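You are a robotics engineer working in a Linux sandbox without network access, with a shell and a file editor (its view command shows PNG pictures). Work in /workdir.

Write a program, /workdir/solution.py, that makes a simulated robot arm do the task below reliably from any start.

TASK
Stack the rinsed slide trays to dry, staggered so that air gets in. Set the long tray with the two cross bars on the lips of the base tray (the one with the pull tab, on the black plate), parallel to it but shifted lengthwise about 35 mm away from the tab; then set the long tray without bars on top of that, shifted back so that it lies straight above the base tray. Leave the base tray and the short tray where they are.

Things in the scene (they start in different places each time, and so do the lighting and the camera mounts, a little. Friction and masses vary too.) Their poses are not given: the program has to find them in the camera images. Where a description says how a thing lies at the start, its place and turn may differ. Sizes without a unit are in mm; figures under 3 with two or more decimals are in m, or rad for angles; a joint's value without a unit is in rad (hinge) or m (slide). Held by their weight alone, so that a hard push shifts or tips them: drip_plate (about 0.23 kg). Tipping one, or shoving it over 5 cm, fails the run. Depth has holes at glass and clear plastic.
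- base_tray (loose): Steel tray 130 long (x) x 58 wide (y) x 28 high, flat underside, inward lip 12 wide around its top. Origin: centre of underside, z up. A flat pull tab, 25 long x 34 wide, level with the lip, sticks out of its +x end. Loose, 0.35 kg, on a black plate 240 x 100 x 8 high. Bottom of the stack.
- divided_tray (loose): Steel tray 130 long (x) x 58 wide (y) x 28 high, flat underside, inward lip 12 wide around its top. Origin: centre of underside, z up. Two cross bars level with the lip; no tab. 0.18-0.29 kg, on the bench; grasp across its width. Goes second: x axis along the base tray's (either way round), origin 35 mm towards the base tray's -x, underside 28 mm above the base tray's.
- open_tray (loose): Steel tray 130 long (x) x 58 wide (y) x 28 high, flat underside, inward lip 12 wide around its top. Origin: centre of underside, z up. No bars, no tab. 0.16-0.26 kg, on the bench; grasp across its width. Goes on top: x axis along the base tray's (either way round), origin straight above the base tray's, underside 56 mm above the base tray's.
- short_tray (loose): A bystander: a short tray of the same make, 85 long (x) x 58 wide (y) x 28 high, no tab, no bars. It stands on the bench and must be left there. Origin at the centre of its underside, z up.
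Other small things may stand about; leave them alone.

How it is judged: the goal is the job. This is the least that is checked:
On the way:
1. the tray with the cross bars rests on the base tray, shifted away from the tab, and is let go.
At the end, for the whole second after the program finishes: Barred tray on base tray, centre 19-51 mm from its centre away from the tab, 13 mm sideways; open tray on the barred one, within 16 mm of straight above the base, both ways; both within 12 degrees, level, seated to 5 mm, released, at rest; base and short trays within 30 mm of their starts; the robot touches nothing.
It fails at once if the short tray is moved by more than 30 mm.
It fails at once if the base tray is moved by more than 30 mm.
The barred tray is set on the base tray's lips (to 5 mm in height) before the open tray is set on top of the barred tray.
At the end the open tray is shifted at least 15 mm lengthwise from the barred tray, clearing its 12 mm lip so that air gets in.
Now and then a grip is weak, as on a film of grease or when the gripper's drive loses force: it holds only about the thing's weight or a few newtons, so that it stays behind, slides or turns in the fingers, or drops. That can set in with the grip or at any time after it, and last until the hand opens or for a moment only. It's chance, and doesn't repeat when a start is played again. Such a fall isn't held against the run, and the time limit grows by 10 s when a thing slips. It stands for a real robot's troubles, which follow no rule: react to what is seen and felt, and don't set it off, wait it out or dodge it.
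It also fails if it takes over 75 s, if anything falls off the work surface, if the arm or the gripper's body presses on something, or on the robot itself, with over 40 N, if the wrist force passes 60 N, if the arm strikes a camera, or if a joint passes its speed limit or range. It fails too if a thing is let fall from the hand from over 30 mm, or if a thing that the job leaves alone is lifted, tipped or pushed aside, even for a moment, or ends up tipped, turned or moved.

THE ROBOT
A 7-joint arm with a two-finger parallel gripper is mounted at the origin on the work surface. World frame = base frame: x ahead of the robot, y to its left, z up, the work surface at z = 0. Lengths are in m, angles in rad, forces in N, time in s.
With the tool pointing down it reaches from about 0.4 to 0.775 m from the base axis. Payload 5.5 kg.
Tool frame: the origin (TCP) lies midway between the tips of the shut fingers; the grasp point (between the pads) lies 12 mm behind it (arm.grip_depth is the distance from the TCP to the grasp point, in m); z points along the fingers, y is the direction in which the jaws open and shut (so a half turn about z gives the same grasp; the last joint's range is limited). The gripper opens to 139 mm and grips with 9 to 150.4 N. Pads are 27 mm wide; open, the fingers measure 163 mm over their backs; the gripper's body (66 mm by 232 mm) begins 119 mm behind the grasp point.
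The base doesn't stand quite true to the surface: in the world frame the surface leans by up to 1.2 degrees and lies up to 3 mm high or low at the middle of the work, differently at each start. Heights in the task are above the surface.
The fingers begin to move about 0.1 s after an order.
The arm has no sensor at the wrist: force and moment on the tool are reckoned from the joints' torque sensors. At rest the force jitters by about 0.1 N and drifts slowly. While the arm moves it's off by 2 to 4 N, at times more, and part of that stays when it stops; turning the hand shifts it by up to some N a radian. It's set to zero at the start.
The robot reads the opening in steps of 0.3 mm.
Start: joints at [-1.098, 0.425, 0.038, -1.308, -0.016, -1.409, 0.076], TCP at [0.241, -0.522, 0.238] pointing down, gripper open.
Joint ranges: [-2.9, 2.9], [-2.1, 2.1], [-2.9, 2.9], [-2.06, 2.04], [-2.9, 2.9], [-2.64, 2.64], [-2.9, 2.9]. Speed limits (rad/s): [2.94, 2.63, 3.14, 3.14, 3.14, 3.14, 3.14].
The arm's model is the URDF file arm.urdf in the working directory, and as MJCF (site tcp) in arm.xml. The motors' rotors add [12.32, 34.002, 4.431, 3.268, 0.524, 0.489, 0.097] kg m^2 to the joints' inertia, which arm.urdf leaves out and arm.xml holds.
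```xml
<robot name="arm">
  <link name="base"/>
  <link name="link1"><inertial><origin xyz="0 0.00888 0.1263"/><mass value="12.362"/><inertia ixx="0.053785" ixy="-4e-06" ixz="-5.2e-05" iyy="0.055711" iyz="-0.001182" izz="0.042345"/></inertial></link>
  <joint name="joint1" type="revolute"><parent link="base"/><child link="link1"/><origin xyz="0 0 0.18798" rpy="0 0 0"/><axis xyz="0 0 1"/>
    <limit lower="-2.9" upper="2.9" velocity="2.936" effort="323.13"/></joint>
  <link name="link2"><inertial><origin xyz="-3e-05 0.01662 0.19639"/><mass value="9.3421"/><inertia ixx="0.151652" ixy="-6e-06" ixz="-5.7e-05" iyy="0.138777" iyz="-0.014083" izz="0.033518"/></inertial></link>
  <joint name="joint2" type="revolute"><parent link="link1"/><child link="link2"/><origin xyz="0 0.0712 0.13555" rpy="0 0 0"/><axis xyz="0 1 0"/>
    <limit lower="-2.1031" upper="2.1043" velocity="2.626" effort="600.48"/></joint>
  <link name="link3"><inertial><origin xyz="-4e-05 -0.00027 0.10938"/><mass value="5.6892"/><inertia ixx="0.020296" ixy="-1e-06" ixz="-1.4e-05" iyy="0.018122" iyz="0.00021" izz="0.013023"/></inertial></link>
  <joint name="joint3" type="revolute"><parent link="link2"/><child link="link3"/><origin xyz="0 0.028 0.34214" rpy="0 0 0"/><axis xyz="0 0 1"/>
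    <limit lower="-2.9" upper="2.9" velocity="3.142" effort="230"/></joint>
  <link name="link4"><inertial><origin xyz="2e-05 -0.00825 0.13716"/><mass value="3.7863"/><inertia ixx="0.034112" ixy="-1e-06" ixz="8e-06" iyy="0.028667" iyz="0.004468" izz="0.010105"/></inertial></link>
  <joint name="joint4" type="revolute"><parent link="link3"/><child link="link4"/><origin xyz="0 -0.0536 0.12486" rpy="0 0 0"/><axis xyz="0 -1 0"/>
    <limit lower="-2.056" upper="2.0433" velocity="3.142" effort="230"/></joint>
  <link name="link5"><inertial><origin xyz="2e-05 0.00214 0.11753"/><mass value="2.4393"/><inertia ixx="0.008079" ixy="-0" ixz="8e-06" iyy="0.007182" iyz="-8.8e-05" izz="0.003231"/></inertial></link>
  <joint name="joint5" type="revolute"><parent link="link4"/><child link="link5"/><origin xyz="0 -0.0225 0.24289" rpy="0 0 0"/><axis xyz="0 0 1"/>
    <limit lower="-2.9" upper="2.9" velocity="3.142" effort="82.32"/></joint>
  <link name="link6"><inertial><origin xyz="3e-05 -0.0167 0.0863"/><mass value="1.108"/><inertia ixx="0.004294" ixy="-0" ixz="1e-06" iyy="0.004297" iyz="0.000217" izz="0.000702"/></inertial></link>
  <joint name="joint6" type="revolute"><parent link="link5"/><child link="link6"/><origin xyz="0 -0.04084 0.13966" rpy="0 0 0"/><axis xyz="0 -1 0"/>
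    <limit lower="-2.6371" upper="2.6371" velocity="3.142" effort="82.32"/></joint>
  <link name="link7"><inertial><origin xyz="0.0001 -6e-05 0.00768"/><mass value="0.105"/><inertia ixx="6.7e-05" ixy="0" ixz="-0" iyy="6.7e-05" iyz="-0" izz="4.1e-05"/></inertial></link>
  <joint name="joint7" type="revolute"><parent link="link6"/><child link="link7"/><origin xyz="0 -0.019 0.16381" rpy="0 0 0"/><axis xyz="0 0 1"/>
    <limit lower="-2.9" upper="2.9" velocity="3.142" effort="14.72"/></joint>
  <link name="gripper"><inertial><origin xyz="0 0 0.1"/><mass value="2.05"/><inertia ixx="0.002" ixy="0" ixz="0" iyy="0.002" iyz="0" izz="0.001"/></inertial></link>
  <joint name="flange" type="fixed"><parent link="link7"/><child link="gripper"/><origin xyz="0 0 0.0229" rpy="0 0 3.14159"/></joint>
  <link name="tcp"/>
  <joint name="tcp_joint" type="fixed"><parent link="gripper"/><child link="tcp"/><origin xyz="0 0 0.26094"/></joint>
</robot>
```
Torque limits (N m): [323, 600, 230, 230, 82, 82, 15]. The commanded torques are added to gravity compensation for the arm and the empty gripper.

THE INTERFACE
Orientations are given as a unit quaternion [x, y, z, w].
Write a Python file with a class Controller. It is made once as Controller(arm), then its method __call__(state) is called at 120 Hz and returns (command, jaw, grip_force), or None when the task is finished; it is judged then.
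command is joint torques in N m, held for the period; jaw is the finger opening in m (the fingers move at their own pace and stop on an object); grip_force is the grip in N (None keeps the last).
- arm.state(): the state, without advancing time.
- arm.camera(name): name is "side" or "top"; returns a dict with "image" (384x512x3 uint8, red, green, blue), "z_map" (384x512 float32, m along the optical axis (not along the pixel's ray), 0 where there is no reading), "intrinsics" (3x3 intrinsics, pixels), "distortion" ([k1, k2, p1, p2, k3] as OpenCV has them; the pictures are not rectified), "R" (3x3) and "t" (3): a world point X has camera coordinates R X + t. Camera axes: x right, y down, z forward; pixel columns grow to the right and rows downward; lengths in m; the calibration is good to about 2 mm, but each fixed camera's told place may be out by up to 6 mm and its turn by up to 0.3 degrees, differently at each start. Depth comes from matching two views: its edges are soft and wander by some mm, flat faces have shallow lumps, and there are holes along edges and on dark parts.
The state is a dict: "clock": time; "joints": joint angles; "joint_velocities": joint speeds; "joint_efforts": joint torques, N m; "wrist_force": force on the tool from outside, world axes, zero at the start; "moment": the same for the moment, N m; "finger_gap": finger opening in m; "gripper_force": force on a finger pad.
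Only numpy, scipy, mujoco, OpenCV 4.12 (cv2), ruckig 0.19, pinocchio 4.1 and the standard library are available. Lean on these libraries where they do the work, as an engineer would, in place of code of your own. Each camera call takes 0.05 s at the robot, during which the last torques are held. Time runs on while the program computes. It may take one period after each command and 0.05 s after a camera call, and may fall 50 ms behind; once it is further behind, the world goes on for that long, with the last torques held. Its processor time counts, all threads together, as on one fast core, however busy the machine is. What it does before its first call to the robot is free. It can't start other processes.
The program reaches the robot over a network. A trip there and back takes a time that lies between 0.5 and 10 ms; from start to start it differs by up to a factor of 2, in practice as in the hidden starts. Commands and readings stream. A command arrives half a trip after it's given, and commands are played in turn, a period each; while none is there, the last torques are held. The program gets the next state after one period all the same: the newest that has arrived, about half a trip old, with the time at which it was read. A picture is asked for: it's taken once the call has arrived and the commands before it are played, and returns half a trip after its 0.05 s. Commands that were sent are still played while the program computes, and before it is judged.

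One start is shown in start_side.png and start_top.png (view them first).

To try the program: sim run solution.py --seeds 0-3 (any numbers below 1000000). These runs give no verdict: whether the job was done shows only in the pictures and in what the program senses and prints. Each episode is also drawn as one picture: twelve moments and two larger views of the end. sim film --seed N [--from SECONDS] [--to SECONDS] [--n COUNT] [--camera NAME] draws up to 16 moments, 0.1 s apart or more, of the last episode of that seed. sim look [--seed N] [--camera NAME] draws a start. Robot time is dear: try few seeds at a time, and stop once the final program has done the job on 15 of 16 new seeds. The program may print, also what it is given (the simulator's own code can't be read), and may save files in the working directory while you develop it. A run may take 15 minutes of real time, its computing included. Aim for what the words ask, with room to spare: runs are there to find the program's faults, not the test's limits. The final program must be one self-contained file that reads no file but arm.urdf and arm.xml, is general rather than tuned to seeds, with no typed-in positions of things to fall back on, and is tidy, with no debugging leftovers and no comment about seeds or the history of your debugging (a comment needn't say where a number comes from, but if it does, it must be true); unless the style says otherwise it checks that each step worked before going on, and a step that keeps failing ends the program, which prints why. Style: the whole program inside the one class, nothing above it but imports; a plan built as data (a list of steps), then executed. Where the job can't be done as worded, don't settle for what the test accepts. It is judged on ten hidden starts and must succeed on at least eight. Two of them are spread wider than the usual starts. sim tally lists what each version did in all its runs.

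```bash
cd /workdir; ls -la; cat arm.xml; sim --help; nproc
```

View /workdir/start_side.png

View /workdir/start_top.png

```text
total 484
drwxr-xr-x  3 agent agent   4096 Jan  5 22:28 .
drwxr-xr-x 23 root  root    4096 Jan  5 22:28 ..
-rw-r--r--  1 agent agent   3478 Jan  1  1970 arm.urdf
-rw-r--r--  1 agent agent   2420 Jan  1  1970 arm.xml
drwxr-xr-x  2 agent agent   4096 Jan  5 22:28 pics
-rw-r--r--  1 agent agent 244065 Jan  1  1970 start_side.png
-rw-r--r--  1 agent agent 227217 Jan  1  1970 start_top.png
<mujoco model="arm">
  <compiler angle="radian" eulerseq="XYZ"/>
  <worldbody>
    <body name="link1" pos="0 0 0.18798" euler="0 0 0">
      <joint name="joint1" axis="0 0 1" range="-2.9 2.9" armature="12.3"/>
      <inertial pos="0 0.00888 0.1263" mass="12.362" fullinertia="0.053785 0.055711 0.042345 -4e-06 -5.2e-05 -0.001182"/>
      <body name="link2" pos="0 0.0712 0.13555" euler="0 0 0">
        <joint name="joint2" axis="0 1 0" range="-2.1031 2.1043" armature="34"/>
        <inertial pos="-3e-05 0.01662 0.19639" mass="9.3421" fullinertia="0.151652 0.138777 0.033518 -6e-06 -5.7e-05 -0.014083"/>
        <body name="link3" pos="0 0.028 0.34214" euler="0 0 0">
          <joint name="joint3" axis="0 0 1" range="-2.9 2.9" armature="4.43"/>
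          <inertial pos="-4e-05 -0.00027 0.10938" mass="5.6892" fullinertia="0.020296 0.018122 0.013023 -1e-06 -1.4e-05 0.00021"/>
          <body name="link4" pos="0 -0.0536 0.12486" euler="0 0 0">
            <joint name="joint4" axis="0 -1 0" range="-2.056 2.0433" armature="3.27"/>
            <inertial pos="2e-05 -0.00825 0.13716" mass="3.7863" fullinertia="0.034112 0.028667 0.010105 -1e-06 8e-06 0.004468"/>
            <body name="link5" pos="0 -0.0225 0.24289" euler="0 0 0">
              <joint name="joint5" axis="0 0 1" range="-2.9 2.9" armature="0.524"/>
              <inertial pos="2e-05 0.00214 0.11753" mass="2.4393" fullinertia="0.008079 0.007182 0.003231 -0 8e-06 -8.8e-05"/>
              <body name="link6" pos="0 -0.04084 0.13966" euler="0 0 0">
                <joint name="joint6" axis="0 -1 0" range="-2.6371 2.6371" armature="0.489"/>
                <inertial pos="3e-05 -0.0167 0.0863" mass="1.108" fullinertia="0.004294 0.004297 0.000702 -0 1e-06 0.000217"/>
                <body name="link7" pos="0 -0.019 0.16381" euler="0 0 0">
                  <joint name="joint7" axis="0 0 1" range="-2.9 2.9" armature="0.0973"/>
                  <inertial pos="0.0001 -6e-05 0.00768" mass="0.105" fullinertia="6.7e-05 6.7e-05 4.1e-05 0 -0 -0"/>
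                  <body name="gripper" pos="0 0 0.0229" euler="0 0 3.14159">
                    <inertial pos="0 0 0.100" mass="2.05" diaginertia="0.002 0.002 0.001"/>
                    <site name="tcp" pos="0 0 0.26094"/>
                  </body>
                </body>
              </body>
            </body>
          </body>
        </body>
      </body>
    </body>
  </worldbody>
</mujoco>usage: sim [-h] {run,look,film,tally} ...

positional arguments:
  {run,look,film,tally}

options:
  -h, --help            show this help message and exit
4
```

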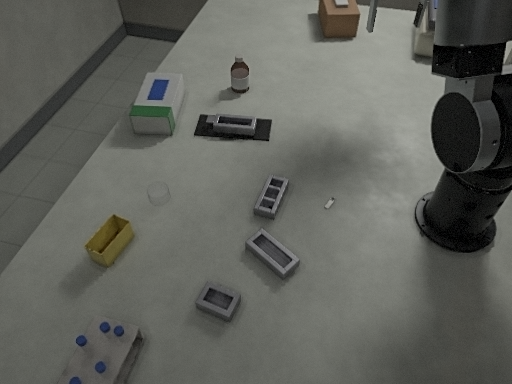

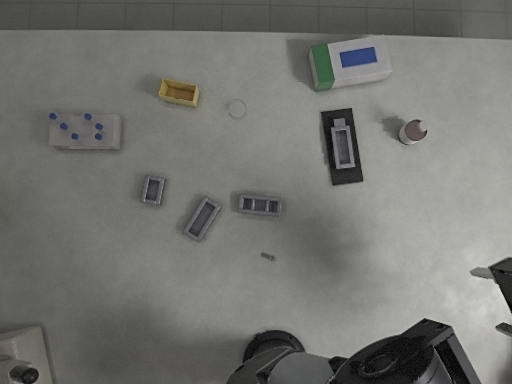

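```bash
cd /workdir; sim run --help; sim look --help; sim film --help; mkdir -p dev data
cat > dev/grab.py <<'E'
import numpy as np, pickle, time, os
class Controller:
    def __init__(s, arm):
        s.arm=arm
    def __call__(s, st):
        d={'st':st}
        for n in ('top','side'):
            d[n]=[s.arm.camera(n) for i in range(3)]
        print(st, [a for a in dir(s.arm) if a[0]!='_'])
        f='/workdir/data/g_%d.pkl'%int(abs(d['top'][0]['t'][0])*1e7)
        pickle.dump(d,open(f,'wb')); print(f)
        return None
E
time sim run dev/grab.py --seeds 0-7; ls data pics
```

```text
usage: sim run [-h] [--seeds SEEDS] [--film] program

positional arguments:
  program

options:
  -h, --help     show this help message and exit
  --seeds SEEDS
  --film
usage: sim look [-h] [--seed SEED] [--camera CAMERA]

options:
  -h, --help       show this help message and exit
  --seed SEED
  --camera CAMERA
usage: sim film [-h] [--seed SEED] [--from START] [--to STOP] [--n N]
                [--camera CAMERA]

options:
  -h, --help       show this help message and exit
  --seed SEED
  --from START
  --to STOP
  --n N
  --camera CAMERA
seed 0: ran (1.61 s)
  peaks (forces smoothed over 0.04 s; joint_speed as a share of its limit): {'wrist_N': 0.05, 'joint_speed': 0.0}
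  printed:
    {'clock': 0.0, 'joints': array([-1.09839802,  0.42538874,  0.03767526, -1.30898035, -0.01553733,
           -1.40881417,  0.0764054 ]), 'joint_velocities': array([-2.18158553e-03, -9.04357607e-04, -1.79810158e-03, -7.26119673e-05,
            1.02459674e-03,  3.34595438e-03,  3.31065135e-04]), 'joint_efforts': array([-4.45035373e-01, -6.10798508e+01, -3.11541299e+00,  2.58945500e+01,
           -1.87630065e+00,  5.76280490e-02,  7.67812622e-03]), 'wrist_force': array([0., 0., 0.]), 'moment': array([-0.00165366, -0.00106965, -0.00248737]), 'gripper_force': 0.0, 'finger_gap': 0.138684} ['MotionError', 'camera', 'grip_depth', 'state']
    /workdir/data/g_298501.pkl
seed 1: ran (1.61 s)
  peaks (forces smoothed over 0.04 s; joint_speed as a share of its limit): {'wrist_N': 0.03, 'joint_speed': 0.0}
  printed:
    {'clock': 0.0, 'joints': array([-1.09840802,  0.42539373,  0.03765894, -1.3089826 , -0.01555636,
           -1.40880262,  0.07639867]), 'joint_velocities': array([-1.86469930e-03, -9.95428062e-05,  2.33651208e-03,  1.80378281e-03,
            1.29643380e-03,  1.69592650e-03,  9.51907118e-04]), 'joint_efforts': array([ 8.47122939e-01, -6.13028214e+01, -2.57576935e+00,  2.58636374e+01,
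           -1.72216309e+00,  4.07992582e-02,  7.65539391e-03]), 'wrist_force': array([0., 0., 0.]), 'moment': array([ 0.00245456, -0.00561593,  0.00166153]), 'gripper_force': 0.0, 'finger_gap': 0.138684} ['MotionError', 'camera', 'grip_depth', 'state']
    /workdir/data/g_511891.pkl
seed 2: ran (1.61 s)
  peaks (forces smoothed over 0.04 s; joint_speed as a share of its limit): {'wrist_N': 0.05, 'joint_speed': 0.0}
  printed:
    {'clock': 0.0, 'joints': array([-1.09838685,  0.42539154,  0.03767591, -1.30898104, -0.01553496,
           -1.40880317,  0.07640085]), 'joint_velocities': array([ 0.00133666,  0.00076509,  0.00129522, -0.00165127,  0.00102934,
            0.00059103,  0.00028105]), 'joint_efforts': array([-7.46119967e-01, -6.10314755e+01, -3.25134265e+00,  2.59022172e+01,
           -1.90809907e+00,  6.25383068e-02, -1.40696170e-03]), 'wrist_force': array([0., 0., 0.]), 'moment': array([ 0.00061817,  0.00322505, -0.00175648]), 'gripper_force': 0.0, 'finger_gap': 0.138684} ['MotionError', 'camera', 'grip_depth', 'state']
    /workdir/data/g_193523.pkl
seed 3: ran (1.61 s)
  peaks (forces smoothed over 0.04 s; joint_speed as a share of its limit): {'wrist_N': 0.04, 'joint_speed': 0.0}
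  printed:
    {'clock': 0.0, 'joints': array([-1.09838566,  0.42539965,  0.03768136, -1.3089776 , -0.01551575,
           -1.40879937,  0.07640216]), 'joint_velocities': array([ 2.05287002e-04,  1.19279968e-03, -4.31180592e-04, -1.14525476e-03,
           -2.14817795e-05, -1.26942405e-03, -6.52196894e-07]), 'joint_efforts': array([-1.16630175e+00, -6.20112535e+01, -3.65086046e+00,  2.57315096e+01,
           -1.97976462e+00, -3.70993310e-02,  9.19299735e-03]), 'wrist_force': array([0., 0., 0.]), 'moment': array([-0.00163362, -0.00227102, -0.00347279]), 'gripper_force': 0.0, 'finger_gap': 0.138684} ['MotionError', 'camera', 'grip_depth', 'state']
    /workdir/data/g_401374.pkl
seed 4: ran (1.61 s)
  peaks (forces smoothed over 0.04 s; joint_speed as a share of its limit): {'wrist_N': 0.08, 'joint_speed': 0.0}
  printed:
    {'clock': 0.0, 'joints': array([-1.09840615,  0.42539646,  0.03766224, -1.30897646, -0.01555209,
           -1.40880232,  0.07639451]), 'joint_velocities': array([-6.41066565e-04, -9.69222165e-04, -9.98196121e-04,  4.40314619e-04,
            8.10340708e-04, -3.83008717e-04, -6.19923693e-06]), 'joint_efforts': array([ 7.24992229e-01, -6.16158085e+01, -2.70374923e+00,  2.58099917e+01,
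           -1.75253403e+00,  1.82248378e-02, -3.32893195e-03]), 'wrist_force': array([0., 0., 0.]), 'moment': array([ 0.00645042, -0.00463296,  0.00692702]), 'gripper_force': 0.0, 'finger_gap': 0.138684} ['MotionError', 'camera', 'grip_depth', 'state']
    /workdir/data/g_395917.pkl
seed 5: ran (1.61 s)
  peaks (forces smoothed over 0.04 s; joint_speed as a share of its limit): {'wrist_N': 0.03, 'joint_speed': 0.0}
  printed:
    {'clock': 0.0, 'joints': array([-1.09839043,  0.42538506,  0.03767192, -1.30898824, -0.01553195,
           -1.40881432,  0.07639361]), 'joint_velocities': array([-0.00107746, -0.00192787,  0.00065573, -0.00010403,  0.00093407,
           -0.00268367, -0.0012627 ]), 'joint_efforts': array([-6.96230284e-01, -6.07175117e+01, -3.15529233e+00,  2.59426200e+01,
           -1.90184110e+00,  9.32567228e-02,  1.11279175e-02]), 'wrist_force': array([0., 0., 0.]), 'moment': array([-0.00054513,  0.00145915,  0.00233904]), 'gripper_force': 0.0, 'finger_gap': 0.138684} ['MotionError', 'camera', 'grip_depth', 'state']
    /workdir/data/g_376292.pkl
seed 6: ran (1.61 s)
  peaks (forces smoothed over 0.04 s; joint_speed as a share of its limit): {'wrist_N': 0.04, 'joint_speed': 0.0}
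  printed:
    {'clock': 0.0, 'joints': array([-1.09840859,  0.42538788,  0.03766071, -1.30898196, -0.01555701,
           -1.40880204,  0.07639944]), 'joint_velocities': array([ 0.00012845, -0.00113885, -0.00069501,  0.00060056,  0.00041999,
           -0.00051517,  0.00019883]), 'joint_efforts': array([ 5.52086234e-01, -6.11015971e+01, -2.67291007e+00,  2.58882146e+01,
           -1.76816014e+00,  6.23751879e-02,  1.80522806e-03]), 'wrist_force': array([0., 0., 0.]), 'moment': array([0.00283782, 0.00103271, 0.0013162 ]), 'gripper_force': 0.0, 'finger_gap': 0.138684} ['MotionError', 'camera', 'grip_depth', 'state']
    /workdir/data/g_169129.pkl
seed 7: ran (1.61 s)
  peaks (forces smoothed over 0.04 s; joint_speed as a share of its limit): {'wrist_N': 0.05, 'joint_speed': 0.0}
  printed:
    {'clock': 0.0, 'joints': array([-1.09838997,  0.42539199,  0.03767781, -1.30898732, -0.01552426,
           -1.40881072,  0.07639906]), 'joint_velocities': array([ 8.37115956e-05,  1.83300095e-04,  1.77517971e-03, -1.31377269e-03,
            7.77528245e-04,  8.99678218e-04, -8.17595914e-04]), 'joint_efforts': array([-1.10645451e+00, -6.10707979e+01, -3.43801351e+00,  2.59030626e+01,
           -1.95781856e+00,  4.76447588e-02,  8.22632693e-03]), 'wrist_force': array([0., 0., 0.]), 'moment': array([-0.00346406,  0.00231983,  0.00628456]), 'gripper_force': 0.0, 'finger_gap': 0.138684} ['MotionError', 'camera', 'grip_depth', 'state']
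    /workdir/data/g_345835.pkl
8 run
data:
g_169129.pkl
g_193523.pkl
g_298501.pkl
g_345835.pkl
g_376292.pkl
g_395917.pkl
g_401374.pkl
g_511891.pkl

pics:

real	0m6.956s
user	0m0.026s
sys	0m0.004s
```

```bash
cd /workdir; i=0; for n in 298501 511891 193523 401374 395917 376292 169129 345835; do mv data/g_$n.pkl data/s$i.pkl; i=$((i+1)); done
cat > dev/v1.py <<'E'
import pickle,numpy as np,cv2
np.set_printoptions(precision=4,suppress=True)
T=[];S=[]
for i in range(8):
    d=pickle.load(open(f'data/s{i}.pkl','rb'))
    T.append(d['top'][0]['image']);S.append(d['side'][0]['image'])
    if i<2:
      for n in ('top','side'):
        c=d[n][0];print(n,c['intrinsics'],c['distortion'],c['R'],-c['R'].T@c['t'])
        z=np.array([k['z_map'] for k in d[n]]); ok=(z>0).all(0); print(ok.mean(),(z[0]-z[1])[ok].std(), np.median(abs(z[0]-z[1])[ok]), (d[n][0]['image'].astype(float)-d[n][1]['image']).std())
cv2.imwrite('pics/tops.png',np.vstack([np.hstack(T[:3]),np.hstack(T[3:6]),np.hstack(T[6:]+S[7:])])[...,::-1])
d=pickle.load(open(f'data/s0.pkl','rb'))
rows=[]
for n in ('top','side'):
    c=d[n][0]
    v,u=np.mgrid[:384,:512]
    r=cv2.undistortPoints(np.stack([u,v],-1).reshape(-1,1,2).astype(float),c['intrinsics'],np.array(c['distortion'])).reshape(384,512,2)
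    P=(np.dstack([r,np.ones((384,512))])*c['z_map'][...,None]-c['t'])@c['R']
    h=cv2.applyColorMap(np.clip((P[...,2]+.015)/.06*255,0,255).astype('u1'),cv2.COLORMAP_TURBO);h[c['z_map']==0]=0
    rows.append(cv2.resize(np.hstack([c['image'][70:330,110:410,::-1],h[70:330,110:410]]),None,fx=3,fy=3,interpolation=cv2.INTER_NEAREST))
cv2.imwrite('pics/h.png',np.vstack(rows))
E
python3 dev/v1.py
```

View /workdir/pics/tops.png

View /workdir/pics/h.png

```text
top [[375.6261   0.     264.9309]
 [  0.     375.6261 192.1662]
 [  0.       0.       1.    ]] [-0.0381  0.      0.      0.      0.    ] [[-0.0073 -0.9999 -0.009 ]
 [-0.9953  0.0082 -0.0968]
 [ 0.0969  0.0083 -0.9953]] [0.4132 0.0162 1.1778]
0.9363657633463541 0.0049812323 0.0026232004 2.2947832169759517
side [[422.0334   0.     258.5316]
 [  0.     422.0334 188.7939]
 [  0.       0.       1.    ]] [0.0367 0.     0.     0.     0.    ] [[-0.9623 -0.2718  0.0119]
 [-0.2071  0.7034 -0.6799]
 [ 0.1764 -0.6567 -0.7332]] [0.3224 0.7777 0.8773]
0.9089711507161459 0.008484401 0.0030443668 2.918587076997776
top [[375.6261   0.     264.9309]
 [  0.     375.6261 192.1662]
 [  0.       0.       1.    ]] [-0.0381  0.      0.      0.      0.    ] [[-0.0201 -0.9998 -0.0014]
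 [-0.9957  0.0202 -0.0902]
 [ 0.0902 -0.0004 -0.9959]] [0.4151 0.0412 1.198 ]
0.9363250732421875 0.005117038 0.0027394295 2.351644715128372
side [[422.0334   0.     258.5316]
 [  0.     422.0334 188.7939]
 [  0.       0.       1.    ]] [0.0367 0.     0.     0.     0.    ] [[-0.9713 -0.2377  0.0021]
 [-0.1755  0.711  -0.681 ]
 [ 0.1604 -0.6618 -0.7323]] [0.3363 0.8027 0.8828]
0.9170684814453125 0.006215201 0.0029205084 2.6722531539483017
```

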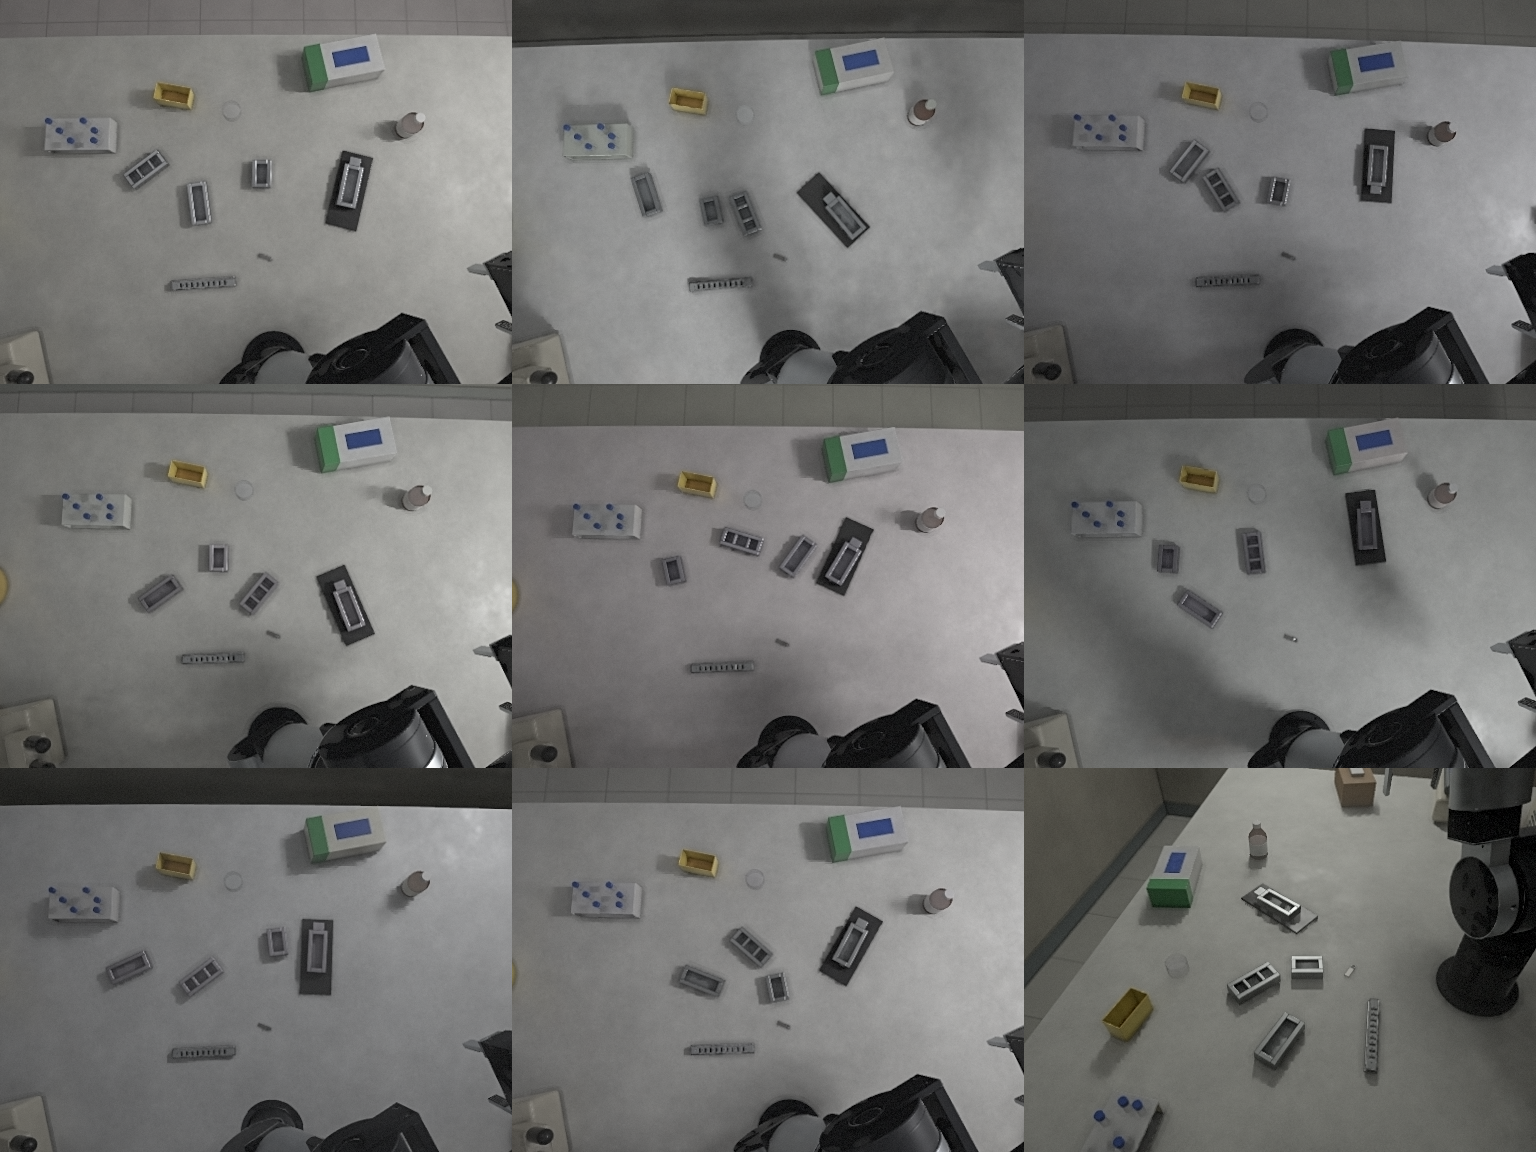

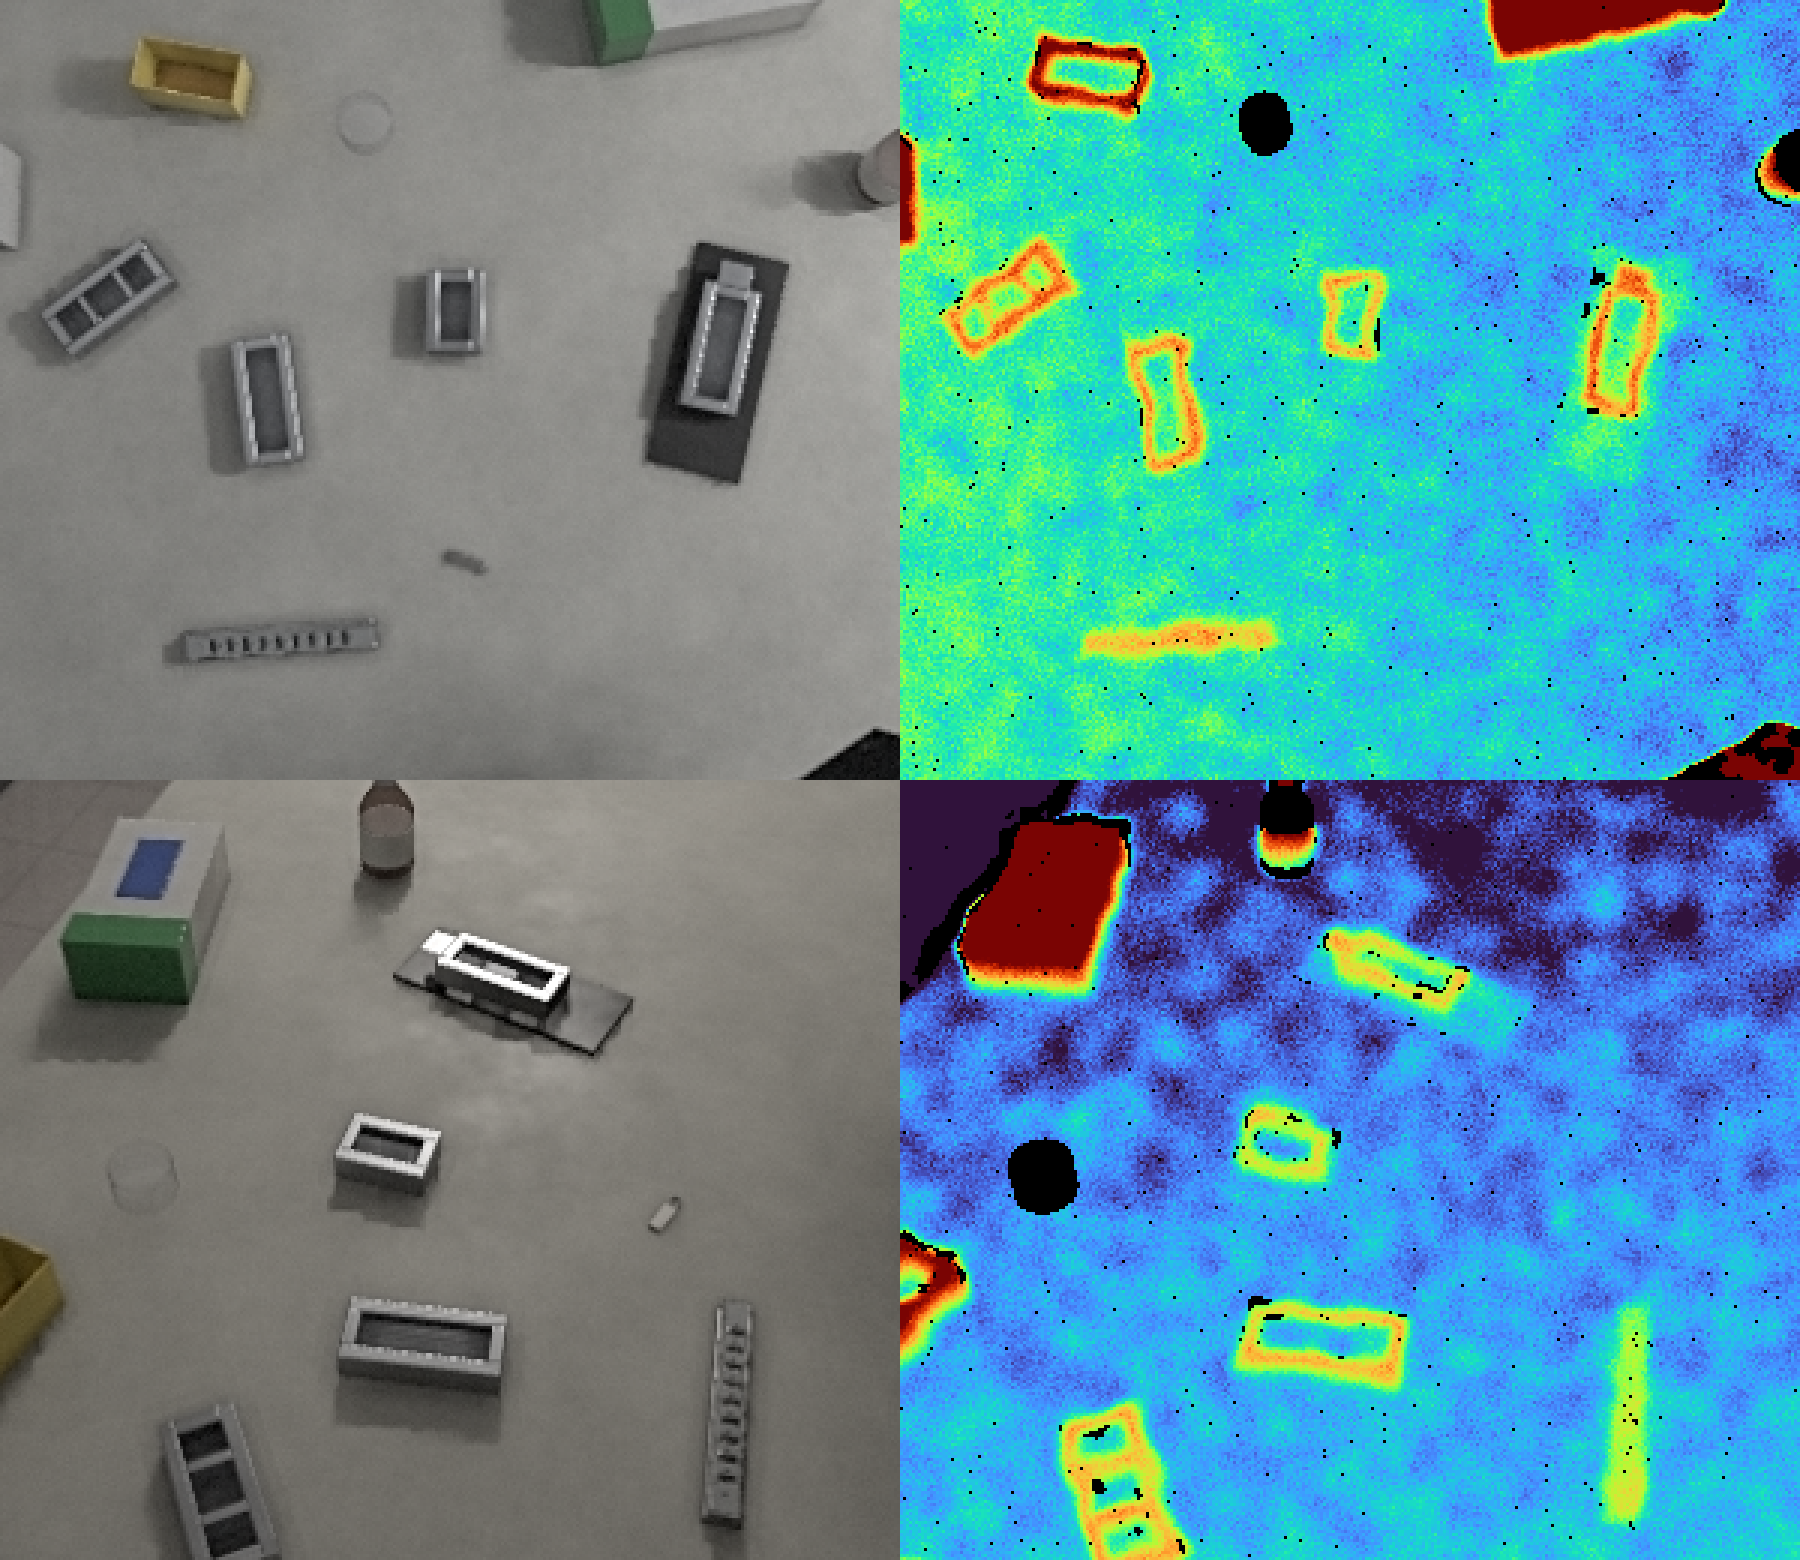

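```bash
cd /workdir; cat > dev/v2.py <<'E'
import pickle,numpy as np,cv2
np.set_printoptions(precision=4,suppress=True)
v,u=np.mgrid[:384,:512]
def pts(c):
    r=cv2.undistortPoints(np.stack([u,v],-1).reshape(-1,1,2).astype(float),c['intrinsics'],np.array(c['distortion'])).reshape(384,512,2)
    return (np.dstack([r,np.ones((384,512))])*c['z_map'][...,None]-c['t'])@c['R']
for i in range(8):
  d=pickle.load(open(f'data/s{i}.pkl','rb'))
  for n in ('top','side'):
    c=d[n][0];P=pts(c)
    m=(c['z_map']>0)&(abs(P[...,0]-.55)<.25)&(abs(P[...,1])<.45)&(abs(P[...,2])<.025)
    Q=P[m];A=np.c_[Q[:,0]-.55,Q[:,1],np.ones(len(Q))];k=np.ones(len(Q),bool)
    for th in(.01,.006,.005,.005):
        p=np.linalg.lstsq(A[k],Q[k,2],rcond=None)[0];k=abs(A@p-Q[:,2])<th
    m=(c['z_map']>0)&(P[...,0]>.45)&(P[...,0]<.9)&(abs(P[...,1])<.7)
    print(i,n,np.degrees(p[:2]),p[2]*1000,(A@p-Q[:,2])[k].std(), np.sort(P[m][:,2])[-10])
d=pickle.load(open(f'data/s4.pkl','rb'))
rows=[]
for n,(a,b) in (('top',(120,190)),('side',(100,160))):
  r=[]
  for c in d[n]:
    P=pts(c);h=cv2.applyColorMap(np.clip((P[...,2]+.015)/.06*255,0,255).astype('u1'),cv2.COLORMAP_TURBO);h[c['z_map']==0]=0
    r.append(h[a:a+120,b:b+180])
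  rows.append(np.vstack([np.hstack([c['image'][a:a+120,b:b+180,::-1],r[0]]),np.hstack(r[1:])]))
cv2.imwrite('pics/h.png',cv2.resize(np.vstack(rows),None,fx=4,fy=4,interpolation=cv2.INTER_CUBIC))
E
python3 dev/v2.py
```

View /workdir/pics/h.png

```text
0 top [-0.1471  0.7104] 1.688537950173206 0.002401647841532479 0.12735809488951053
0 side [-0.3007  0.6956] -4.542229993568747 0.0023311605495753757 0.1077298520445805
1 top [-1.1236  0.2098] -3.5811737466422535 0.0024435296946977536 0.11820720745229837
1 side [-1.2036 -0.189 ] -1.9284077395784056 0.002408093375520565 0.11122730410114022
2 top [0.3544 0.7903] 4.463086639079352 0.002435288051720291 0.12820748416334293
2 side [0.5035 0.809 ] -1.5659928314635554 0.002389700317172117 0.11253766061262131
3 top [0.9905 0.1117] -1.0635060254266242 0.0024383075677704064 0.12694259739705804
3 side [ 1.0742 -0.0438] 4.8477525724794726 0.0023957452308416326 0.120882112963158
4 top [-0.742  -0.2413] 2.272712565796911 0.0024441248122848503 0.131806743393465
4 side [-0.6763 -0.2051] -3.848996686611055 0.002319705295506048 0.11403016601138002
5 top [-0.0112  1.0428] -1.224575479753127 0.002417175101743661 0.11860813745941905
5 side [-0.1282  1.0396] -1.6340939525221727 0.0024058077330469862 0.10974517064945234
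6 top [-0.7667 -0.0885] 11.037642039460238 0.002414043445702223 0.13658957574534789
6 side [-0.6785  0.0879] 8.11992327870569 0.00232868447883016 0.11674307584013904
7 top [0.645  0.8551] -9.131036109934241 0.002419149599743533 0.11646497916066874
7 side [0.381  0.9177] -1.761529201329646 0.0023423777980111056 0.11628874212517934
```

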